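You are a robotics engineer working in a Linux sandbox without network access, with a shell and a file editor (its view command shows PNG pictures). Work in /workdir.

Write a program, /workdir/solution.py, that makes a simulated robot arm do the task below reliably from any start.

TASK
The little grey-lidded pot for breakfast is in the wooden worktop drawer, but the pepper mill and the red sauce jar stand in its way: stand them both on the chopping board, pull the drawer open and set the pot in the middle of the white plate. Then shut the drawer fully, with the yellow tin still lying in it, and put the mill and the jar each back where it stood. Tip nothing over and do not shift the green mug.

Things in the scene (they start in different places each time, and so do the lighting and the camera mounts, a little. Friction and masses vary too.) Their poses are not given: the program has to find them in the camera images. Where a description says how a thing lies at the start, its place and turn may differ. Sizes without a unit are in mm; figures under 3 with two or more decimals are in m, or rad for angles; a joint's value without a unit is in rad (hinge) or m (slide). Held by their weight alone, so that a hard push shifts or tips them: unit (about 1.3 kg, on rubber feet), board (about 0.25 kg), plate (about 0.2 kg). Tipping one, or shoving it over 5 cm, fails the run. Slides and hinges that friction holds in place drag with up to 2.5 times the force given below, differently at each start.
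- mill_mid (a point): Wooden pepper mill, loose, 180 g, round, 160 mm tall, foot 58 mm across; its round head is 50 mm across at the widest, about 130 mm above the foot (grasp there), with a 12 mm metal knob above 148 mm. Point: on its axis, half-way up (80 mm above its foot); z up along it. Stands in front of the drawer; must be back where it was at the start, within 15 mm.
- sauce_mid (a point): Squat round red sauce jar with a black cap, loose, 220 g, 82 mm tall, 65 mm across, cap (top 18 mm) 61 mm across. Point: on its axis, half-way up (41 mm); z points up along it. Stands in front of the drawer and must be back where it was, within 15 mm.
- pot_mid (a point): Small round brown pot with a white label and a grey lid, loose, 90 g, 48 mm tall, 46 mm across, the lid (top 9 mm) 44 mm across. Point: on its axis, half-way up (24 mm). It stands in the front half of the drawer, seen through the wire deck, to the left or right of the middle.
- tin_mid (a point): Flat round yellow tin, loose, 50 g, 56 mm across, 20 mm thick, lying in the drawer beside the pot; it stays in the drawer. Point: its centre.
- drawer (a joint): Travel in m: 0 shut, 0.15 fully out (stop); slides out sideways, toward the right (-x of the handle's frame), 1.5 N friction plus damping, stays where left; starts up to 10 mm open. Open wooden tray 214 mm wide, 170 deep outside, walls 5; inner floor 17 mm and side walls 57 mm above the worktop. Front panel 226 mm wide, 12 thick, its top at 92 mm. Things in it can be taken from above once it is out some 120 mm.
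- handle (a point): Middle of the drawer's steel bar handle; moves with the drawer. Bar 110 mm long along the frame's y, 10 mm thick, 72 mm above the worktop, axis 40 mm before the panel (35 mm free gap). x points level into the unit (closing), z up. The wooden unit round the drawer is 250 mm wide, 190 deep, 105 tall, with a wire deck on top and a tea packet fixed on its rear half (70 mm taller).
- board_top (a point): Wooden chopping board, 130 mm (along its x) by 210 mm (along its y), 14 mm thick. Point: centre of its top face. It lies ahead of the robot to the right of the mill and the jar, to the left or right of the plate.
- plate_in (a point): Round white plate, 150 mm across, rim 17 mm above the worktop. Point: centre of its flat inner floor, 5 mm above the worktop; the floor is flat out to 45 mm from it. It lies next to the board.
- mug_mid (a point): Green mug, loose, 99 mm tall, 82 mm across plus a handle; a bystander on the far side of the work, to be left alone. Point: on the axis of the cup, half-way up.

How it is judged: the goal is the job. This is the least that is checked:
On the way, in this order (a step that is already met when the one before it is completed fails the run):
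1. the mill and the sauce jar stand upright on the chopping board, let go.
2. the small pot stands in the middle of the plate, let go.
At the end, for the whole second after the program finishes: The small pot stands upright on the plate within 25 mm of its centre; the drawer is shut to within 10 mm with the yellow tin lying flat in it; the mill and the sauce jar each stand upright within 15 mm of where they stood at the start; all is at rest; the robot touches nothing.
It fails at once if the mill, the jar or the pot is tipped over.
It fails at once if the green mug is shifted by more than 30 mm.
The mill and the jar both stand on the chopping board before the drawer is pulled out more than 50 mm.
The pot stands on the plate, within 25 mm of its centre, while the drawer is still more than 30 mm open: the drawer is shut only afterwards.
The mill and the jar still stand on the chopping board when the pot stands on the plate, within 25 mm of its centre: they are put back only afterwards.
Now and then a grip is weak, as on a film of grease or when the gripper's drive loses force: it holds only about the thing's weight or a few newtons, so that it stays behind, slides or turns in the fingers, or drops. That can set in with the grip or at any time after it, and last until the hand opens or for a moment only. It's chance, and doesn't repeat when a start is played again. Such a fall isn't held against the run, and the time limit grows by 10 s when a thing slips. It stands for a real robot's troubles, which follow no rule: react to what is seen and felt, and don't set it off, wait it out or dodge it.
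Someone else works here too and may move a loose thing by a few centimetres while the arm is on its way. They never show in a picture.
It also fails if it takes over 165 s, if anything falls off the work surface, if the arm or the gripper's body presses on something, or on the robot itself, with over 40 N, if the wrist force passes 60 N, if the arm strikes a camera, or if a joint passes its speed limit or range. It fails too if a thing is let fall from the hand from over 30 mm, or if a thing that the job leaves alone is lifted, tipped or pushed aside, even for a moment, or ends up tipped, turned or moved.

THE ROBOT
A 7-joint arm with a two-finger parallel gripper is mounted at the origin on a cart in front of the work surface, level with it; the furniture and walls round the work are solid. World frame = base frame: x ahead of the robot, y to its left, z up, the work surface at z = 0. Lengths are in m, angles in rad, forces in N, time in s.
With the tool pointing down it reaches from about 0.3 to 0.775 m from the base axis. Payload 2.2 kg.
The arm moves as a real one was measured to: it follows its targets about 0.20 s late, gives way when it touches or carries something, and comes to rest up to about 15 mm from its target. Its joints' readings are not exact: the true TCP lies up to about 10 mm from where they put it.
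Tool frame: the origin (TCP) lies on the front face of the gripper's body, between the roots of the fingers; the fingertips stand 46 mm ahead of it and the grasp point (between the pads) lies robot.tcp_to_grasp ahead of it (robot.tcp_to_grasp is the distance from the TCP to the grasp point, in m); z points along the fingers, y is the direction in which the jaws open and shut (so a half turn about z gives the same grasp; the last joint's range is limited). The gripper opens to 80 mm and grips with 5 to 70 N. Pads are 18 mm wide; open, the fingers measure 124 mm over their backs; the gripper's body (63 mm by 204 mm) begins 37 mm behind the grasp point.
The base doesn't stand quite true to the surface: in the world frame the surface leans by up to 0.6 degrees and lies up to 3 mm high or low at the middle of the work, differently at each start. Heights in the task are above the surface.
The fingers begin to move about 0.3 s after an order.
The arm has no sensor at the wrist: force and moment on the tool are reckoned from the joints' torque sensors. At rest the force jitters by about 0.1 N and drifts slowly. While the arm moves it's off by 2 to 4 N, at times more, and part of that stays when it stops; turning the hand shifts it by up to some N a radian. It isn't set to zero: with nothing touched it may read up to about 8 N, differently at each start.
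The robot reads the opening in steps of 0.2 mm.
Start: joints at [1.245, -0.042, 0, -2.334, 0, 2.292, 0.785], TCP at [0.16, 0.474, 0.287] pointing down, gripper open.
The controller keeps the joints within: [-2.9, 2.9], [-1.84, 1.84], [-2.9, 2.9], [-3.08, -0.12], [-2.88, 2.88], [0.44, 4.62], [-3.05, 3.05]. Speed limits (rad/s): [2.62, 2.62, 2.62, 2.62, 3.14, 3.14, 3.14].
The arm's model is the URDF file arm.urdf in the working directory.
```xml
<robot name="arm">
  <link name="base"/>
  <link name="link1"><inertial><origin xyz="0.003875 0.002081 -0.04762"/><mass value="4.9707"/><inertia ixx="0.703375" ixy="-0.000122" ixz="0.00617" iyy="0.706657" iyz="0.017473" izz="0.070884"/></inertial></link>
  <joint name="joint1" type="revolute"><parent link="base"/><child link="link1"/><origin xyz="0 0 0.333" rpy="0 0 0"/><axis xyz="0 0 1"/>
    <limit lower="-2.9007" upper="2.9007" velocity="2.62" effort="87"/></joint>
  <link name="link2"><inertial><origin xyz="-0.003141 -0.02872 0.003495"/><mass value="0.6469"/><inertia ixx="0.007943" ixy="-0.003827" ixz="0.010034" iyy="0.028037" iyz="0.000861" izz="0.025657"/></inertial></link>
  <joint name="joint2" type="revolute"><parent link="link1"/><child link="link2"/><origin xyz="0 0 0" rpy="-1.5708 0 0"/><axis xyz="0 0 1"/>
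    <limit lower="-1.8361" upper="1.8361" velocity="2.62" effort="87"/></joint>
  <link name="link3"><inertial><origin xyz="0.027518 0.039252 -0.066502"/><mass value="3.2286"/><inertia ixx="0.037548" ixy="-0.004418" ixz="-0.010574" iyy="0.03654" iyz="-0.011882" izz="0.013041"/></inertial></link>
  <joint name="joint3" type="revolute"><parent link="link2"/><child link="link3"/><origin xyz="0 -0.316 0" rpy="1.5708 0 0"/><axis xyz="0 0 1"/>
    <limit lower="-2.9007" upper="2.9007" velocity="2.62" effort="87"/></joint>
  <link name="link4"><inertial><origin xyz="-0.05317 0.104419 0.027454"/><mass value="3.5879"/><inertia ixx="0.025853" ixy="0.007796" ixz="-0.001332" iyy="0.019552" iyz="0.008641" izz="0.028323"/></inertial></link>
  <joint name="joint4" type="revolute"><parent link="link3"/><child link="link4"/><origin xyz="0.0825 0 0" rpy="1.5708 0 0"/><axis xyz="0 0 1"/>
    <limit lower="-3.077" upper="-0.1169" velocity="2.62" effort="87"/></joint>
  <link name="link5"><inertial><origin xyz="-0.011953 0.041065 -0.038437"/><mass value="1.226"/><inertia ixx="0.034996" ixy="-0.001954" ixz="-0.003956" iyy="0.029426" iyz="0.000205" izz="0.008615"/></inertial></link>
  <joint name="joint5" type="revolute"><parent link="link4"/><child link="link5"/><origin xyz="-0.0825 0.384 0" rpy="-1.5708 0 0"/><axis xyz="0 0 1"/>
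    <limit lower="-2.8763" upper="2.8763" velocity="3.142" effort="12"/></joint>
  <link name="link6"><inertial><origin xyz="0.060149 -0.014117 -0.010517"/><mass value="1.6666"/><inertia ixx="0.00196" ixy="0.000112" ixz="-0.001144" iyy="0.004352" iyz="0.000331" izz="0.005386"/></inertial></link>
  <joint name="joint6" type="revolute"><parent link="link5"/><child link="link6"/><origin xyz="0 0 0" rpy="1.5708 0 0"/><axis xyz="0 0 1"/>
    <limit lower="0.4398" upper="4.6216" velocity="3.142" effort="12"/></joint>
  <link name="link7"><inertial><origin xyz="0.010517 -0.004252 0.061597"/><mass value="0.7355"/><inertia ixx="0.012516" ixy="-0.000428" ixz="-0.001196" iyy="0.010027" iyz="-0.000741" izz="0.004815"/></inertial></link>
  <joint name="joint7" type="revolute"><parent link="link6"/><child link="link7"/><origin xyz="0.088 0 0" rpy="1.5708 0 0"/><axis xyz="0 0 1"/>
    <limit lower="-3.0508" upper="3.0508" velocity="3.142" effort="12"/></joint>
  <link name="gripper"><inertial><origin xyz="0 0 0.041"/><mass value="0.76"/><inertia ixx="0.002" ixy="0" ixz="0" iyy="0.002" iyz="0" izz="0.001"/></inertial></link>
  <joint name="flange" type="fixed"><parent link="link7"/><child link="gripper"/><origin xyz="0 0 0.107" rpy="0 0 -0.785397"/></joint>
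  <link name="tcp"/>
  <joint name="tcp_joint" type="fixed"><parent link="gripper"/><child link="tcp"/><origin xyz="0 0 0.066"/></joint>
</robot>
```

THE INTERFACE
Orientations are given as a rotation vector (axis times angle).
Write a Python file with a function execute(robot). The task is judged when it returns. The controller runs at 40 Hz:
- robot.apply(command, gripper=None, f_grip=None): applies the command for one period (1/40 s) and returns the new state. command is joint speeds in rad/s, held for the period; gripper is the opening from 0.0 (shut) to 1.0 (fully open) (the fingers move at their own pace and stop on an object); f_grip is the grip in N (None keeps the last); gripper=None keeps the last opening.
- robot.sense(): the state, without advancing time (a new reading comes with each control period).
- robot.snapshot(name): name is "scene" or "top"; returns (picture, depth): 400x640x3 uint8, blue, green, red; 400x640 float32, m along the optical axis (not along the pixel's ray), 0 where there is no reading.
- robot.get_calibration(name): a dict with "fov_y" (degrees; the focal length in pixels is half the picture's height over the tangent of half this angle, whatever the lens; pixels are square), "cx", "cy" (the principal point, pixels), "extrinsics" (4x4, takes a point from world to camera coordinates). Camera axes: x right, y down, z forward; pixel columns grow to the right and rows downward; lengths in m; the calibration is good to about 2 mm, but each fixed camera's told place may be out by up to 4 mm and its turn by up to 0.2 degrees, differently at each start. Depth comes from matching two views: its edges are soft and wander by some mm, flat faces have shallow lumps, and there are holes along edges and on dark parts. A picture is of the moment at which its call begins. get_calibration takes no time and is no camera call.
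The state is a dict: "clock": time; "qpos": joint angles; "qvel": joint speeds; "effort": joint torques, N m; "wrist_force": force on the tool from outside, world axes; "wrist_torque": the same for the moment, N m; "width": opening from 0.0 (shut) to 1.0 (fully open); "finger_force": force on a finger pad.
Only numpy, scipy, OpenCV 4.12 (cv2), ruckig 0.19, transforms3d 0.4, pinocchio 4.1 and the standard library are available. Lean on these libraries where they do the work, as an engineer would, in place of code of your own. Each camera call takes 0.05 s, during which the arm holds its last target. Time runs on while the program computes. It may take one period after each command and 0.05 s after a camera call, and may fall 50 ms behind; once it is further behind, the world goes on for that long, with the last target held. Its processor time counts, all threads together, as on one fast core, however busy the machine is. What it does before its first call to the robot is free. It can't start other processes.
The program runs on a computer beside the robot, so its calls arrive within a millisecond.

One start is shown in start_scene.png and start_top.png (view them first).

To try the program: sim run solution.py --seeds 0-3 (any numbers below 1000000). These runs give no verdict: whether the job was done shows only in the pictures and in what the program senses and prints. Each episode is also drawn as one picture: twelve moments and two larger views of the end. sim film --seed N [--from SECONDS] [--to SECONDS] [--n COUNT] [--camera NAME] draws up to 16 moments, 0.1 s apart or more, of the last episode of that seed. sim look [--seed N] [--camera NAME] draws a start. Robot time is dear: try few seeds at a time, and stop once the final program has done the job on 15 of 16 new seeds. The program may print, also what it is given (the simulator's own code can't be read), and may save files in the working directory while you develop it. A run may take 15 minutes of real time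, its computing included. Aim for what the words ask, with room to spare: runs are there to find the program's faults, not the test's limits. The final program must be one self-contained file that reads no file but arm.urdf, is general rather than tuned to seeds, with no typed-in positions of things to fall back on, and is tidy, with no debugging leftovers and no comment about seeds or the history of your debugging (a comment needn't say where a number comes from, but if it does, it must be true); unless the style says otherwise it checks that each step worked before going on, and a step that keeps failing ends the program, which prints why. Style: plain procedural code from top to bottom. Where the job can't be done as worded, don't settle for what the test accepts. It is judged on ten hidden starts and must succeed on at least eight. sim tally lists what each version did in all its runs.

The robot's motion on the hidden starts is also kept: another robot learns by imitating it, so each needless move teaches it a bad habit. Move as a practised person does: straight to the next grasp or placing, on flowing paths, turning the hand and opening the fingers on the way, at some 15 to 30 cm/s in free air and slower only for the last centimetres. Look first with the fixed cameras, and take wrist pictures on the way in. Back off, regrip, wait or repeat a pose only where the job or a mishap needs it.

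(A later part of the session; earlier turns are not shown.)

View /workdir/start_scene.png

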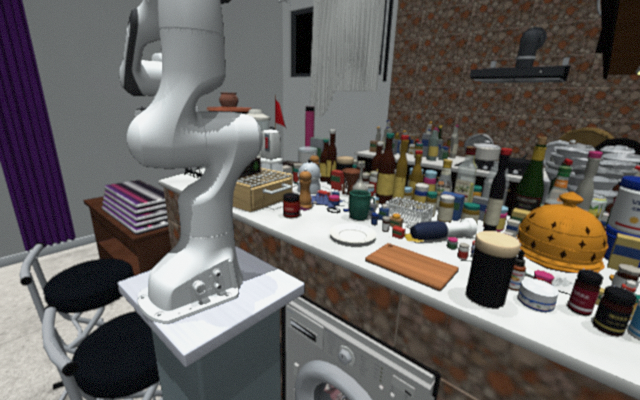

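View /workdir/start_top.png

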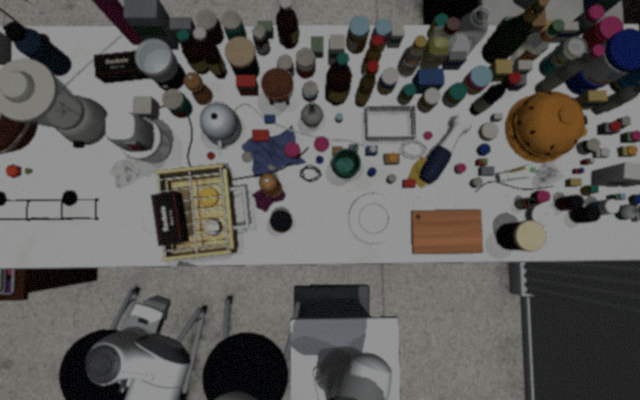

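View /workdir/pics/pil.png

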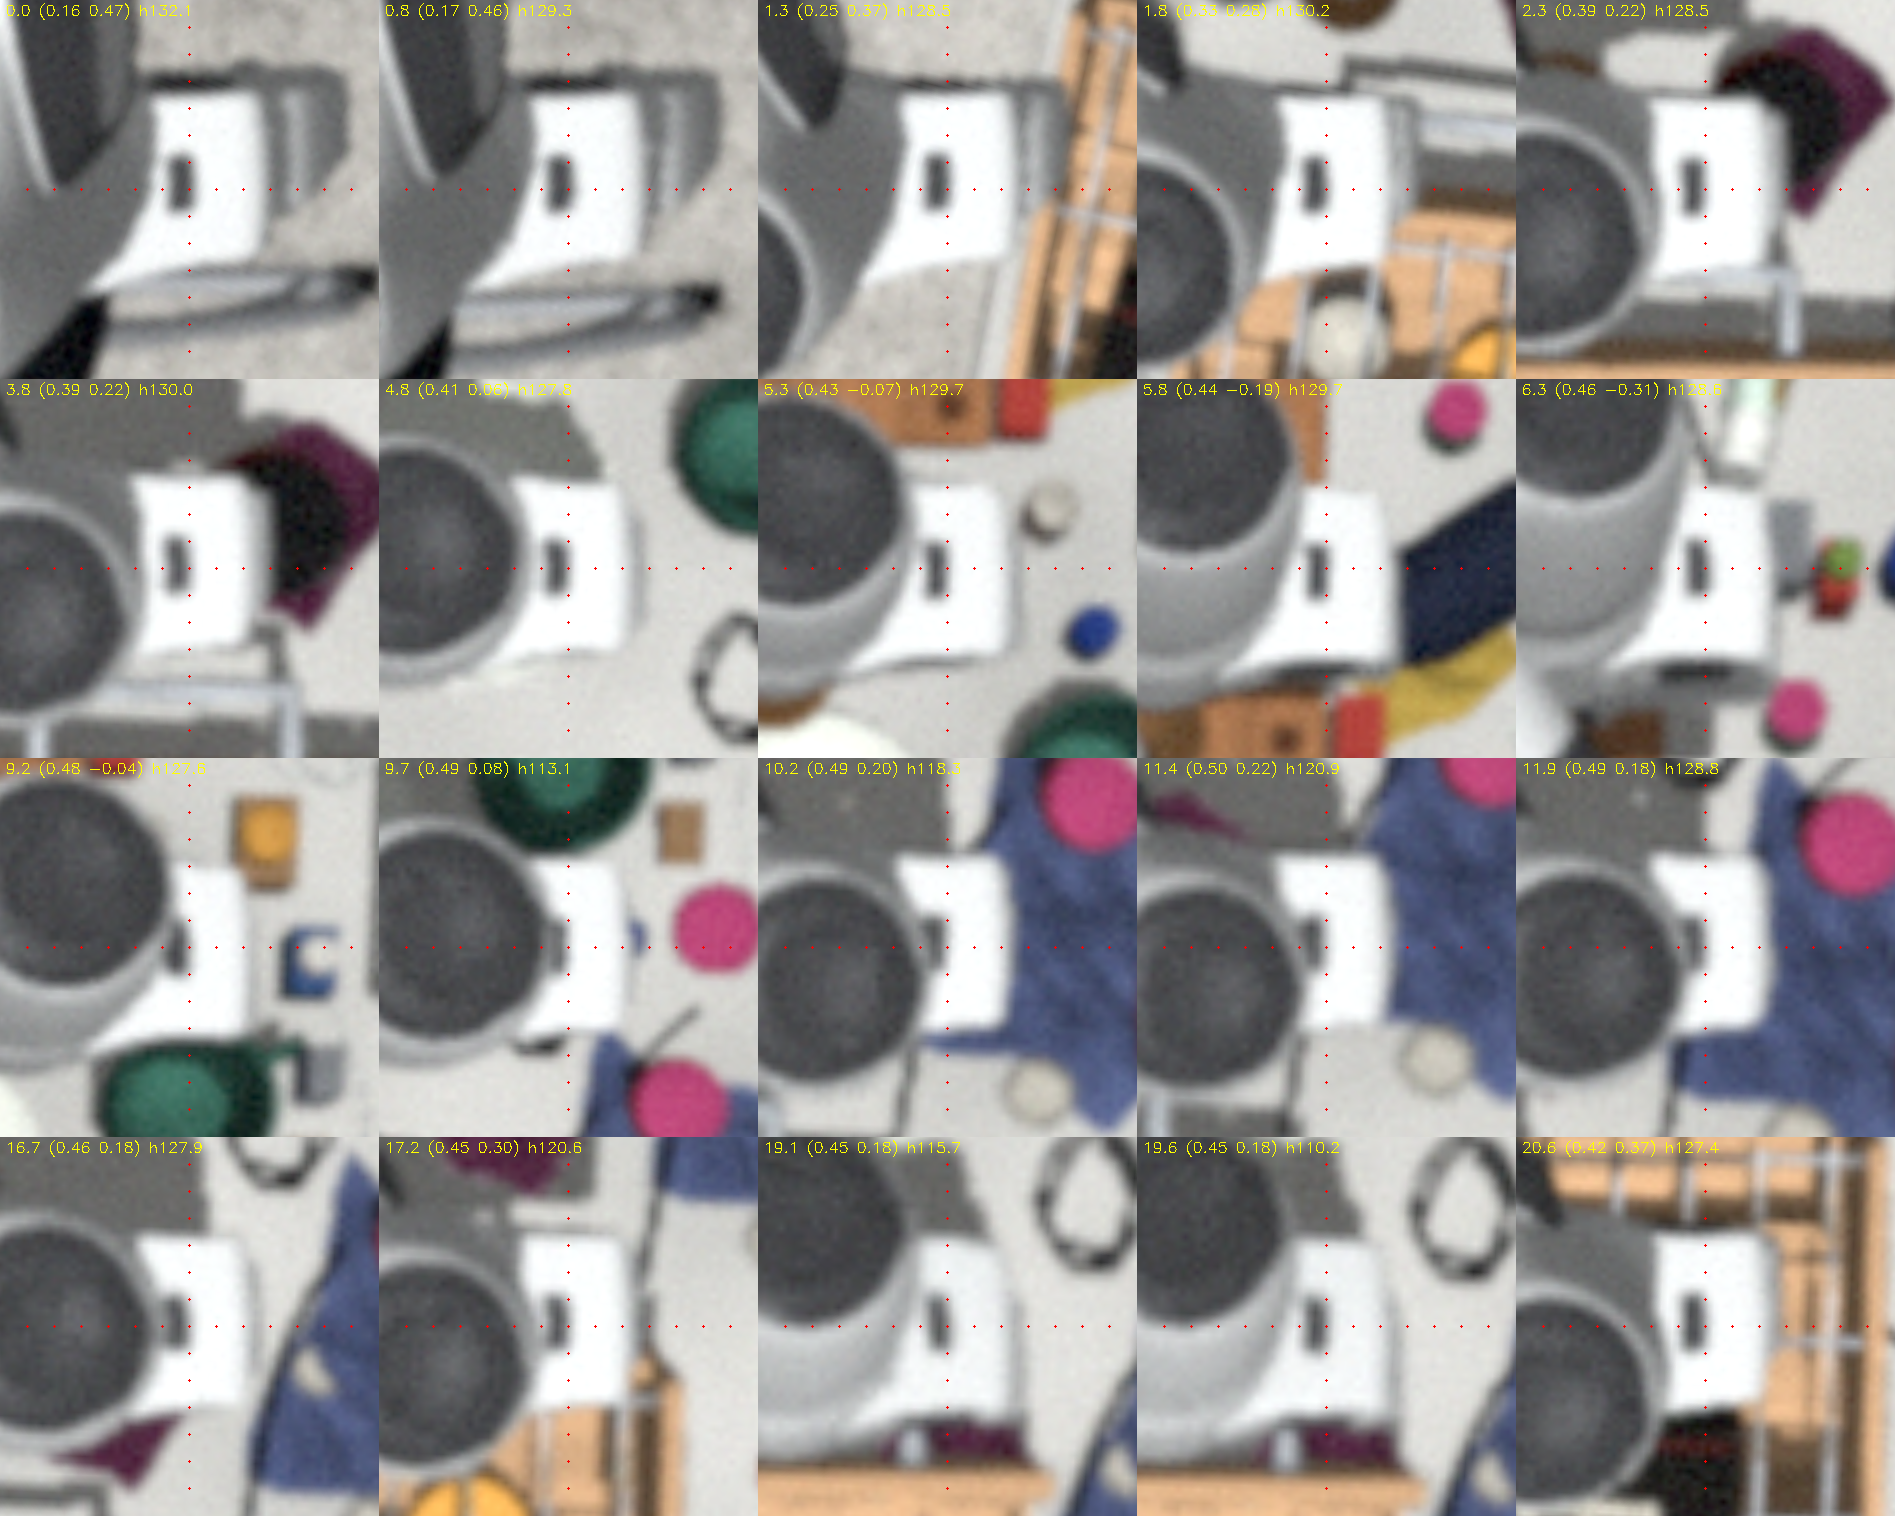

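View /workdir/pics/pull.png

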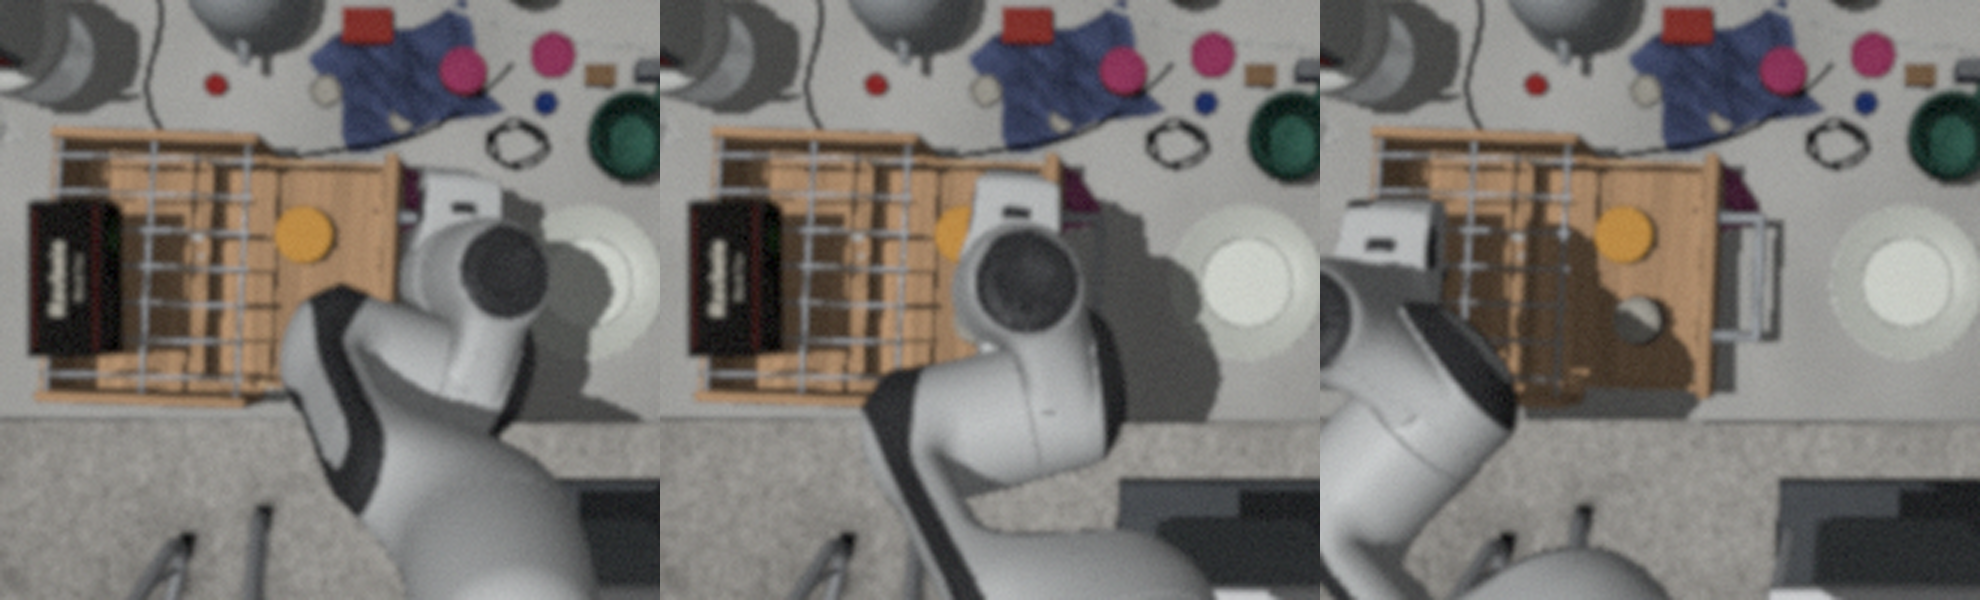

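```bash
cd /workdir; cat > v7.py <<'E'
import pickle,numpy as np,solution as S,types,cv2,glob
np.set_printoptions(suppress=True,linewidth=220,precision=1)
T,shots=pickle.load(open('data/salv.pkl','rb'));d=pickle.load(open('data/cap_0.10065.pkl','rb'))
cal=d['top_cal'];lv=S.level_worktop(cal,shots[0][3]*1e-4);cam=S.camera_model(cal,lv)
w=types.SimpleNamespace(level=lv,robot=types.SimpleNamespace(tcp_to_grasp=.0374));t=[]
def button(v,p,R):
    lines=[((s*.0105,-.003,0),(s*.0105,.003,0),(s,0,0)) for s in(-1,1)]+[((-.009,s*.004,0),(.009,s*.004,0),(0,s,0)) for s in(-1,1)]
    P,N=S.straight_edges(lines);c=p+R@[0,.056,-.130]
    for reach,st in((.014,.001),(.001,.0002)):
        sh,sc=S.fit_edges(v,v.light,.3,c+P@R.T,N@R.T,S.grid(reach,st));c=c+sh
    return ((c-p)@R)[:2]*1e3,round(sc,2)
for i,(n,s,im,dep) in enumerate(shots):
    v=S.make_view(cam,im,(dep*1e-4).astype('f4'));p,R,_=S.kinematics(w,s['qpos']);c=S.find_cap(v,p,R)
    if c is not None: print('%.2f'%s['clock'],p*1e3,(c-p)*1e3,*button(v,np.r_[c[:2],p[2]+.004],R))
    if round(s['clock'],2) in(16.19,16.69,30.72,30.22,27.39,12.39):
        b=cv2.resize(im,None,fx=3,fy=3,interpolation=2)
        for dx,dy in((-.048,.086),(.048,.086),(-.04,.1)):
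          for q in cv2.perspectiveTransform((np.r_[p[:2]+[dx,dy],.065]+S.round_offsets(.022,20)).astype('f4')[None],cam.matrix)[0]: cv2.circle(b,(int(q[0]*3+1),int(q[1]*3+1)),1,(0,255,0) if dy<.09 else (0,0,255),-1)
        t.append(b[390:990,540:1170])
cv2.imwrite('pics/pull.png',np.vstack([np.hstack(t[:3]),np.hstack(t[3:6])]))
for f in sorted(glob.glob('data/probe*')):
    d=pickle.load(open(f,'rb'));cal=d['top_cal'];w.level=S.level_worktop(cal,d['shots'][0][1][1]);cam=S.camera_model(cal,w.level);print(f)
    for s,(im,dep),_ in d['shots']:
        v=S.make_view(cam,im,dep);p,R,_=S.kinematics(w,s['qpos']);c=S.find_cap(v,p,R)
        if c is not None: print(p*1e3,(c-p)*1e3,*button(v,c,R))
for f in sorted(glob.glob('data/cap*')):
    d=pickle.load(open(f,'rb'));cal=d['top_cal'];w.level=S.level_worktop(cal,d['top'][0][1]);cam=S.camera_model(cal,w.level)
    v=S.make_view(cam,*d['top'][0]);p,R,_=S.kinematics(w,d['state']['qpos']);z=np.nanmedian(S.sample(v,v.height,p+(S.grid(.004,.001)+[0,.068,-.13])@R.T))-p[2]
    print(f,round(z*1e3,1),*button(v,p+[0,0,z-.13],R))
E
python3 v7.py
```

View /workdir/pics/pull.png

```text
1.34 [253.6 373.6 242.7] [4.2 0.9 3.5] [-1.7 55.5] 0.61
1.84 [334.7 280.3 240.9] [3.9 0.6 3.1] [-1.4 55.8] 0.61
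2.34 [391.6 218.  221.3] [ 3.7 -0.1  3.8] [-0.6 55.6] 0.6
3.82 [391.8 216.5 128.7] [ 3.3 -0.6  4.9] [-0.8 55.6] 0.58
4.32 [398.5 182.7 168.2] [ 3.3 -0.1  6.4] [-1.2 55.6] 0.6
4.82 [413.   58.  184.1] [3.2 0.2 4. ] [-0.4 56. ] 0.58
5.32 [427.8 -66.8 183.8] [2.7 0.1 2.8] [ 0.2 56.2] 0.59
5.82 [ 441.2 -191.2  184. ] [1.9 0.1 3. ] [ 0.  57.2] 0.59
6.32 [ 455.4 -308.3  169.8] [1.4 2.  3.6] [-2.6 57.7] 0.59
7.72 [ 461.  -328.9  148.9] [1.4 1.4 3. ] [-0.3 58. ] 0.58
8.22 [ 468.1 -291.3  215.5] [2.2 1.2 3.6] [-1.4 57.2] 0.6
8.72 [ 474.1 -168.1  217.7] [2.6 0.2 3.2] [ 0.  56.8] 0.57
9.22 [480.2 -42.7 218.4] [2.8 0.3 4.5] [-0.4 57.2] 0.5
9.72 [487.8  82.5 206.8] [3.2 0.1 4.9] [-0.1 57.8] 0.38
10.22 [493.8 200.  121.2] [ 2.7 -0.1  5.2] [-1.  56.8] 0.48
11.39 [496.  218.9  66.9] [ 2.8 -0.5  4.6] [-1.6 56.5] 0.48
11.89 [493.4 182.6 117.1] [2.9 0.2 3.1] [-0.9 57.4] 0.46
12.39 [485.2  57.9 198.7] [2.8 0.2 4.8] [-0.3 58.6] 0.39
12.89 [477.6 -67.4 199.1] [2.5 0.3 3.5] [ 0. 57.] 0.54
13.39 [ 470.3 -190.7  118. ] [1.3 1.2 5.5] [-1.  57.2] 0.56
14.69 [ 464.7 -229.2   81.7] [1.5 0.  2.5] [ 0.2 56.8] 0.55
15.19 [ 464.6 -192.5  137.5] [1.3 0.6 4.4] [-0.3 57.8] 0.57
15.69 [461.5 -68.  142.4] [1.8 0.8 4.3] [-1.2 57. ] 0.54
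16.19 [457.5  57.2 142.9] [2.6 0.3 4.5] [-1.8 56.1] 0.53
16.69 [455.  182.3 142.5] [ 2.9 -0.4  5.7] [-1. 56.] 0.51
17.19 [451.7 296.1 125. ] [ 3.  -0.8  4.6] [-0.8 56.6] 0.55
19.09 [446.6 182.3  67.4] [ 1.1 -1.6  3.8] [-2.1 57.1] 0.53
19.59 [446.5 180.4  84.3] [ 2.  -2.   1.5] [-1.5 56.3] 0.54
20.09 [433.5 247.3 173.6] [ 3.1 -0.9  5.4] [-2.2 56.3] 0.58
20.59 [417.5 369.8 219.6] [ 4.  -0.4  2.9] [-1.2 55.8] 0.6
21.17 [404.6 430.  219.6] [4.4 0.6 2.7] [-1.  55.4] 0.6
21.64 [404.7 417.3 204.7] [4.  0.7 2.6] [-0.8 55.8] 0.6
22.14 [406.7 306.3 118. ] [ 3.2 -0.9  4.4] [-0.6 56.2] 0.57
23.72 [407.1 282.8  62.2] [ 2.8 -1.3  5. ] [-0.8 56.6] 0.58
24.22 [418.3 244.6 146.8] [ 3.1 -0.1  5.7] [-0.8 56.3] 0.56
24.72 [431.  122.  147.6] [ 2.7 -0.1  3.7] [ 0.4 56.6] 0.56
25.22 [444.1  30.7  62.5] [2.3 0.3 4.1] [ 0.5 56.7] 0.57
26.42 [446.   27.3  39.1] [1.9 0.3 4. ] [ 0.2 56.7] 0.57
26.89 [446.6  61.1 103.1] [ 2.6 -0.2  4.5] [ 0.5 56.6] 0.57
27.39 [447.3 151.9 134.9] [ 2.6 -0.5  4.3] [-0.3 56.6] 0.52
29.74 [450.8 328.4  74.5] [ 3.  -1.2  4.1] [-2.  56.3] 0.53
30.22 [452.8 296.7 143. ] [ 3.4 -0.8  4.5] [-1.6 56.3] 0.56
30.72 [454.3 172.  148. ] [ 2.9 -0.3  5.2] [-1.4 56. ] 0.52
31.22 [456.3  45.7 148.5] [ 2.6 -0.1  4.6] [-1.2 56.2] 0.55
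31.72 [457.8 -79.9 148.6] [2.2 0.8 4.1] [-0.8 56.4] 0.55
32.22 [ 459.8 -201.1  134.1] [1.8 0.7 3.5] [-1.4 56.6] 0.56
33.42 [ 460.4 -226.2   80.9] [1.4 0.6 4.3] [-1.  56.8] 0.55
33.92 [ 468.4 -189.8  132.2] [1.7 0.9 4.3] [-1. 57.] 0.57
34.42 [476.6 -65.8 203.3] [2.6 0.2 3.1] [-0.2 57. ] 0.55
data/probe_0.09161.pkl
[446.2 216.  243.4] [-1.3  3.4  1.5] [-4.6 56.5] 0.4
[450.4 217.9 204.6] [-1.3  3.8  1.7] [-4.  56.9] 0.38
[453.6 -50.1 201.3] [-1.7  3.1  1.6] [11.8 58. ] 0.27
[ 448.4 -277.8  203.5] [-2.9  5.1  2.8] [11.6 42. ] 0.1
[ 453.8 -102.8  200.4] [-2.1  3.7  2.1] [18.5 48.2] 0.01
[425.1  -1.9 201.5] [-1.6  3.3  1.2] [ 0.2 56.2] 0.56
[499.  246.5 203.8] [-1.7  3.4  1.1] [-0.  56.6] 0.53
[415.4 249.9 201.3] [-1.6  3.3  1.5] [-2.6 56.2] 0.61
[417.2 251.  202.7] [-1.6  3.4  1.1] [-2.7 56. ] 0.61
data/probe_0.10065.pkl
[449.3 217.1 238. ] [3.8 0.3 3.9] [-4.  57.5] 0.32
[453.  218.8 199.1] [ 3.4 -0.1  3.5] [-1.8 58. ] 0.34
[456.2 -49.2 196.9] [2.6 0.1 3.2] [14.  59.6] 0.26
[ 451.  -276.9  200.2] [1.9 0.3 2.7] [-15.2  44. ] 0.16
[ 456.4 -101.9  196.2] [2.2 0.4 3.4] [-3.1 61.4] 0.01
[427.7  -1.  197.2] [3.1 0.1 4.4] [-0.4 56.8] 0.51
[501.6 247.4 197.5] [3.8 0.  2.4] [-1.6 57.2] 0.41
[417.9 250.8 196.1] [ 3.5 -0.2  5.9] [-2.1 56.2] 0.51
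[419.8 251.9 197.5] [3.5 0.1 4. ] [-2.8 56.5] 0.52
data/cap_0.06982.pkl 133.1 [-3.  55.9] 0.53
data/cap_0.07355.pkl 135.1 [-2.5 56.8] 0.58
data/cap_0.08220.pkl 136.9 [-1.4 57.5] 0.6
data/cap_0.08736.pkl 132.9 [-4.1 51.9] 0.64
data/cap_0.09161.pkl 135.4 [ 0.7 53.7] 0.63
data/cap_0.09397.pkl 138.4 [-3.5 57.6] 0.54
data/cap_0.09580.pkl 126.0 [ 0.6 52.2] 0.57
data/cap_0.09623.pkl 130.0 [-0.9 56.5] 0.56
data/cap_0.09749.pkl 136.5 [-5.2 58. ] 0.61
data/cap_0.10058.pkl 130.2 [ 3.1 60.7] 0.54
data/cap_0.10065.pkl 139.5 [-1.1 61. ] 0.61
data/cap_0.10440.pkl 138.0 [-0.7 59.6] 0.61
```

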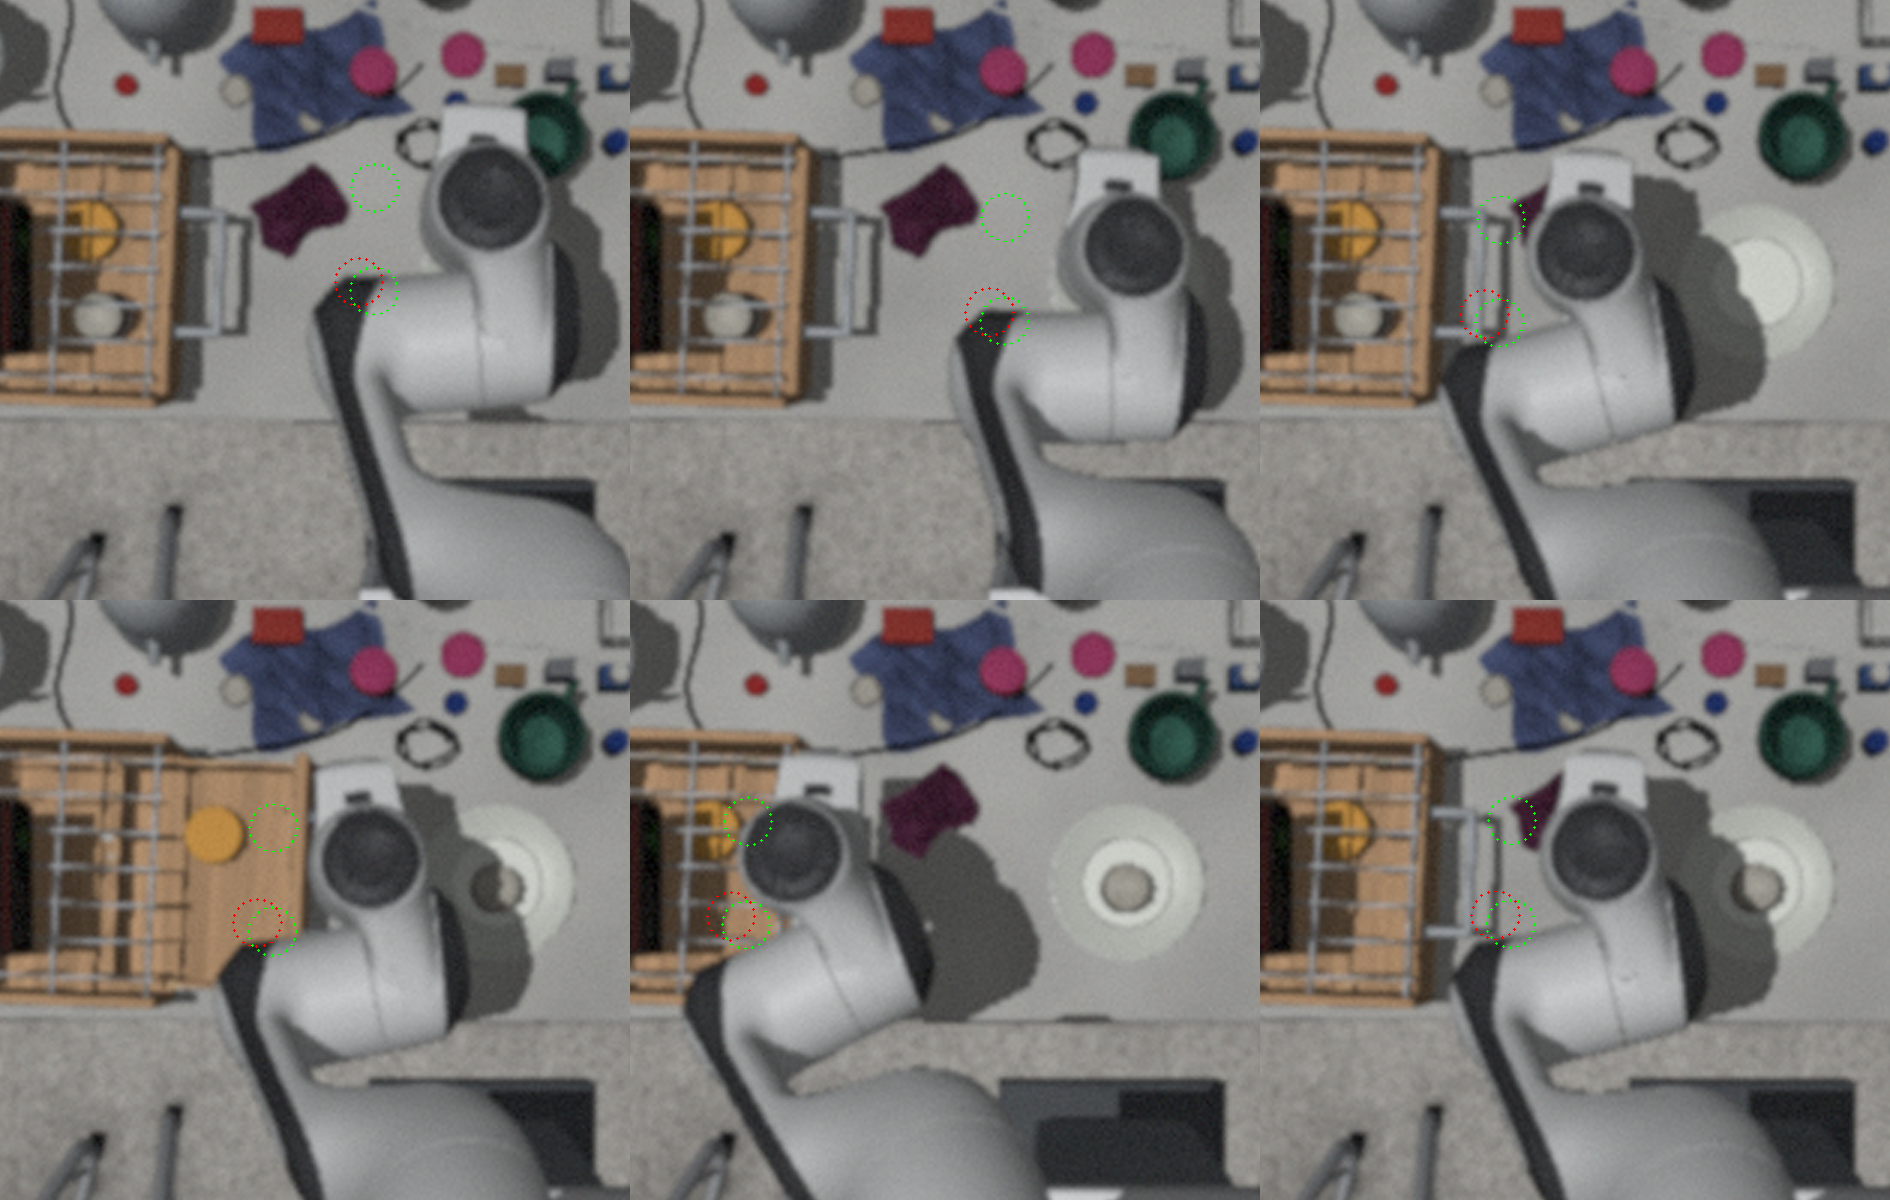

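```bash
cd /workdir; sim film --seed 0 --from 0 --to 45.8 --n 2 --camera top; sim film --seed 0 --from 5.6 --to 7.6 --n 4 --camera scene; ls -t pics | head -3; python3 - <<'E'
import pickle,numpy as np,solution as S,types
np.set_printoptions(suppress=True,linewidth=220,precision=1)
T,shots=pickle.load(open('data/salv.pkl','rb'));d=pickle.load(open('data/cap_0.10065.pkl','rb'))
cal=d['top_cal'];lv=S.level_worktop(cal,shots[0][3]*1e-4)
w=types.SimpleNamespace(level=lv,robot=types.SimpleNamespace(tcp_to_grasp=.0374))
for x in T:
    t=x[0]['clock']
    if 3.4<t<3.9 or 10.9<t<11.3 or 33<t<33.3 or 35.9<t<36.15 or 40.1<t<40.45 or 6.8<t<7:
        p,R,_=S.kinematics(w,x[0]['qpos']);print('%.2f'%t,x[2]*1e3,R[:2,2]*1e3,x[0]['wrist_force'],x[0]['wrist_torque']*100,'%.1f %.2f'%(x[0]['width']*80,x[0]['finger_force']))
E
```

```text
picture: /workdir/pics/part_0_0.png
picture: /workdir/pics/part_1_0.png
part_1_0.png
part_0_0.png
pull.png
3.42 [396.3 217.3 131.7] [2. 1.] [-0.   1.9 -2.2] [24.5 -7.1 -8.6] 69.2 0.00
3.44 [396.3 217.3 131.7] [2. 1.] [-0.   1.9 -2.1] [23.8 -7.3 -8.6] 66.7 0.00
3.47 [396.3 217.3 131.7] [2. 1.] [-0.3  1.9 -2.4] [24.4 -4.8 -8.1] 64.3 0.00
3.49 [396.3 217.3 131.7] [2. 1.] [-0.1  2.  -2. ] [26.4 -6.1 -8.7] 61.9 0.00
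3.52 [396.3 217.3 131.7] [2. 1.] [ 0.1  1.8 -2.3] [ 22.8 -13.7 -10. ] 59.5 0.34
3.54 [396.3 217.3 131.7] [2. 1.] [-0.1  1.6 -1.9] [21.9 -9.1 -9.8] 57.0 0.10
3.57 [396.3 217.3 131.7] [2. 1.] [ 0.3  2.  -1.7] [ 28.8 -17.2  -7.6] 54.4 0.20
3.59 [396.3 217.3 131.7] [2. 1.] [ 0.2  2.2 -1.8] [ 29.5 -15.7  -9.1] 52.0 0.18
3.62 [396.3 217.3 131.7] [2. 1.] [ 0.   1.9 -1.9] [ 25.  -12.5  -9.1] 49.6 0.17
3.64 [396.3 217.3 131.7] [2. 1.] [ 0.3  2.  -2.1] [ 28.8 -22.8  -8.3] 47.3 29.53
3.67 [396.3 217.3 131.7] [2. 1.] [ 0.3  1.9 -2.1] [ 24.8 -21.2  -7.3] 47.0 30.01
3.69 [396.3 217.3 131.7] [2. 1.] [ 0.4  2.  -2.1] [ 26.3 -20.8  -8.8] 47.0 30.00
3.72 [396.3 217.3 131.7] [2. 1.] [ 0.3  2.2 -2.2] [ 27.3 -21.4  -8.2] 47.0 30.00
3.74 [396.3 217.3 131.7] [2. 1.] [ 0.2  1.9 -2.1] [ 26.9 -19.7  -8.6] 47.0 30.00
3.77 [396.3 217.3 131.7] [2. 1.] [ 0.3  2.  -2.1] [ 27.2 -20.1  -8.5] 47.0 30.00
3.79 [396.3 217.3 131.7] [2. 1.] [ 0.4  2.  -2.1] [ 27.1 -20.2  -8.8] 47.0 30.00
3.82 [396.3 217.3 131.7] [2. 1.] [ 0.4  2.1 -2.1] [ 27.1 -20.3  -8.6] 47.0 30.00
3.89 [396.3 217.2 132. ] [2.2 1.2] [-0.   2.2 -4.5] [28.1 -9.9 -8. ] 47.0 30.00
6.82 [ 463.7 -329.3  147.7] [-2.4 -4.3] [-1.6  2.5 -3.5] [33.1 23.9 -8.9] 47.0 30.00
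6.84 [ 463.7 -329.3  147.2] [-2.3 -4.2] [-1.6  2.6 -3.7] [32.8 20.4 -8.8] 47.0 30.00
6.87 [ 463.7 -329.3  146.6] [-2.2 -4. ] [-1.6  3.  -3.6] [ 39.6  22.3 -10.4] 47.0 30.00
6.89 [ 463.8 -329.3  146. ] [-2.1 -3.9] [-1.5  2.8 -3.1] [ 39.5  21.1 -10. ] 47.0 30.00
6.92 [ 463.9 -329.4  145.6] [-1.5 -4.3] [-2.4  3.2  3.8] [ 54.1  73.7 -11. ] 47.0 30.00
6.94 [ 464.  -329.5  145.7] [-1.1 -4.5] [-3.3  3.2  1.4] [ 52.3  85.  -10.1] 47.0 30.00
6.97 [ 464.  -329.5  145.7] [-1.1 -4.6] [-3.3  3.1  2.3] [ 51.4  80.  -10.8] 47.0 30.00
6.99 [ 464.  -329.5  145.7] [-1.1 -4.6] [-2.9  3.5  2. ] [ 55.3  82.4 -10.2] 47.0 30.00
10.92 [499.8 219.4  71.3] [-3.5  6.4] [-0.5  2.2 -1.1] [ 32.5   3.1 -10. ] 80.0 0.06
10.94 [499.8 219.4  71.3] [-3.5  6.4] [ 0.1  2.3 -1.3] [32.9 -6.  -8.9] 79.2 0.25
10.97 [499.8 219.4  71.3] [-3.5  6.4] [ 0.   2.3 -1.4] [ 31.9  -8.6 -10.4] 77.8 0.28
10.99 [499.8 219.4  71.3] [-3.5  6.4] [-0.4  2.3 -1.6] [ 31.5  -1.4 -10. ] 76.0 0.19
11.02 [499.8 219.4  71.3] [-3.5  6.4] [-0.3  2.2 -1.6] [30.  -0.4 -9.6] 73.9 0.18
11.04 [499.8 219.4  71.3] [-3.5  6.4] [-0.2  2.2 -1.7] [30.6 -3.9 -9.3] 71.6 0.19
11.07 [499.8 219.4  71.3] [-3.5  6.4] [-0.3  2.3 -1.7] [31.  -1.7 -9.2] 69.2 0.18
11.09 [499.8 219.4  71.3] [-3.5  6.3] [-0.4  2.3 -1.7] [30.1  0.7 -9.3] 66.9 0.17
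11.12 [499.8 219.4  71.3] [-3.5  6.2] [-0.4  2.1 -1.9] [28.2 -1.2 -9.5] 64.3 0.19
11.14 [499.8 219.4  71.3] [-3.4  6.1] [-0.5  2.1 -1.7] [29.5 -0.3 -9.4] 61.9 0.18
11.17 [499.8 219.4  71.3] [-3.4  6. ] [-1.8  1.9 -0.8] [ 27.1  29.6 -10.4] 60.2 30.04
11.19 [499.8 219.4  71.3] [-3.3  5.9] [-1.2  2.4 -1.8] [33.9 18.9 -9.2] 60.2 29.99
11.22 [499.8 219.4  71.3] [-3.3  5.8] [-1.1  2.5 -2. ] [ 35.2  18.4 -10. ] 60.2 29.99
11.24 [499.8 219.4  71.3] [-3.2  5.6] [-1.1  2.4 -1.9] [35.2 21.5 -9.2] 60.2 29.99
11.27 [499.8 219.4  71.3] [-3.1  5.5] [-1.3  2.5 -1.7] [37.5 22.6 -9.8] 60.2 29.99
11.29 [499.8 219.4  71.3] [-3.1  5.4] [-1.3  2.4 -1.8] [36.9 22.4 -9.7] 60.2 29.99
33.02 [ 461.1 -225.1   85.1] [0.2 0.8] [-1.5  1.  -0.8] [ 8.2 22.1 -2.4] 77.8 0.00
33.04 [ 461.1 -225.1   85.1] [0.2 0.8] [-1.4  0.9 -1. ] [ 8.6 21.7 -1.9] 76.0 0.00
33.07 [ 461.1 -225.1   85.1] [0.2 0.8] [-1.6  1.1 -1. ] [10.2 24.7 -2.6] 73.9 0.00
33.09 [ 461.1 -225.1   85.1] [0.2 0.8] [-1.3  1.  -0.8] [ 8.9 20.3 -1.9] 71.6 0.02
33.12 [ 461.2 -225.1   85.1] [0.3 0.7] [-1.4  1.4 -0.8] [17.2 24.2 -2.5] 69.2 0.12
33.14 [ 461.2 -225.1   85.1] [0.3 0.7] [-1.1  1.2 -0.9] [12.8 15.  -2.3] 66.9 0.27
33.17 [ 461.2 -225.1   85.1] [0.3 0.7] [-0.6  0.9 -0.9] [ 6.6  7.1 -2.4] 64.3 0.22
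33.19 [ 461.2 -225.1   85.1] [0.3 0.7] [-0.9  1.  -0.8] [ 9.5 12.2 -0.8] 61.9 0.23
33.22 [ 461.2 -225.1   85.1] [0.3 0.7] [-2.1  1.4 -0.5] [13.2 29.6 -4.6] 60.2 30.06
33.24 [ 461.2 -225.1   85.1] [0.3 0.7] [-1.5  0.9 -0.7] [ 3.3 21.  -2.2] 60.2 30.00
33.27 [ 461.2 -225.1   85.1] [0.3 0.7] [-1.5  0.9 -0.7] [ 9.1 20.5 -2.4] 60.2 30.00
33.29 [ 461.2 -225.1   85.1] [0.3 0.7] [-1.6  0.9 -0.7] [ 5.3 23.7 -2.5] 60.2 30.00
35.92 [501.7 220.4  74.5] [0.6 1.9] [-2.   1.  -3.3] [11.1 26.1 -1. ] 60.2 30.00
35.94 [501.6 220.4  73.8] [0.6 1.9] [-2.   1.3 -3.4] [18.2 28.4 -2.4] 60.2 30.00
35.97 [501.5 220.3  73.2] [0.5 1.9] [-1.7  1.3 -3.1] [18.2 26.3 -3.6] 60.2 30.00
35.99 [501.4 220.3  72.6] [0.4 1.9] [-1.6  1.2 -2.9] [17.2 24.1 -3.5] 60.2 30.00
36.02 [501.3 220.2  71.9] [0.4 1.8] [-2.2  0.8 -0.9] [ 7.3 33.2 -3.9] 60.2 30.00
36.04 [501.5 220.3  71.6] [1.1 2.1] [-3.2  0.   4.3] [-4.1 56.7 -4.6] 60.2 30.00
36.07 [501.7 220.3  71.6] [2.  2.5] [-1.6  1.3 -0.4] [21.2 28.5 -2.2] 60.2 30.00
36.09 [501.8 220.4  71.7] [2.6 2.8] [-2.1  1.6  0. ] [21.7 35.4 -2.2] 60.2 30.00
36.12 [501.9 220.4  71.6] [2.9 2.9] [-2.1  0.9  0.6] [13.1 36.2 -3.4] 60.2 30.00
36.14 [501.9 220.4  71.6] [2.9 2.9] [-1.9  0.7  0.4] [11.8 29.5 -4.9] 60.2 30.00
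40.12 [ 465.2 -317.9  145.9] [-3.9 -4.5] [-1.1  2.6 -1.3] [ 37.9  14.6 -10.8] 71.6 0.00
40.14 [ 465.2 -317.9  145.9] [-3.8 -4.4] [-0.9  2.5 -0.9] [ 35.4  11.6 -10.3] 69.2 0.00
40.17 [ 465.2 -317.9  145.9] [-3.7 -4.2] [-0.8  2.8 -1.1] [ 38.1  12.8 -10.7] 66.7 0.00
40.19 [ 465.2 -317.9  145.9] [-3.6 -4.1] [-0.8  2.7 -1.1] [ 38.8  12.7 -11.2] 64.3 0.00
40.22 [ 465.2 -317.9  145.9] [-3.6 -4. ] [-0.9  2.6 -1.1] [ 35.2  10.1 -11.8] 61.9 0.00
40.24 [ 465.2 -317.9  145.9] [-3.5 -3.9] [-0.9  2.6 -1.2] [ 35.2  11.6 -10.1] 59.5 0.00
40.27 [ 465.2 -317.8  145.9] [-3.4 -3.7] [-0.9  2.6 -1.3] [ 35.4  11.1 -10.8] 57.0 0.09
40.29 [ 465.2 -317.8  145.9] [-3.3 -3.6] [-0.8  2.6 -0.8] [ 33.    7.9 -11.1] 54.4 0.09
40.32 [ 465.2 -317.8  145.9] [-3.2 -3.5] [-0.4  2.3 -0.7] [ 32.8   0.2 -10.3] 52.0 0.21
40.34 [ 465.3 -317.8  145.9] [-3.1 -3.4] [-0.6  2.6 -0.9] [37.6  4.5 -9.4] 49.6 0.18
40.37 [ 465.3 -317.8  145.9] [-3.  -3.2] [-0.6  2.8 -1. ] [ 36.6   1.4 -11.4] 47.3 29.53
40.39 [ 465.3 -317.8  145.9] [-3.  -3.1] [-0.7  2.8 -0.7] [ 37.5   4.3 -10. ] 47.0 30.01
40.42 [ 465.3 -317.7  145.9] [-2.9 -3. ] [-0.7  2.7 -0.7] [ 37.2   7.4 -10. ] 47.0 30.00
40.44 [ 465.3 -317.7  145.9] [-2.8 -2.9] [-0.8  2.6 -0.7] [ 38.2  10.  -10. ] 47.0 30.00
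```

View /workdir/pics/part_0_0.png

View /workdir/pics/part_1_0.png

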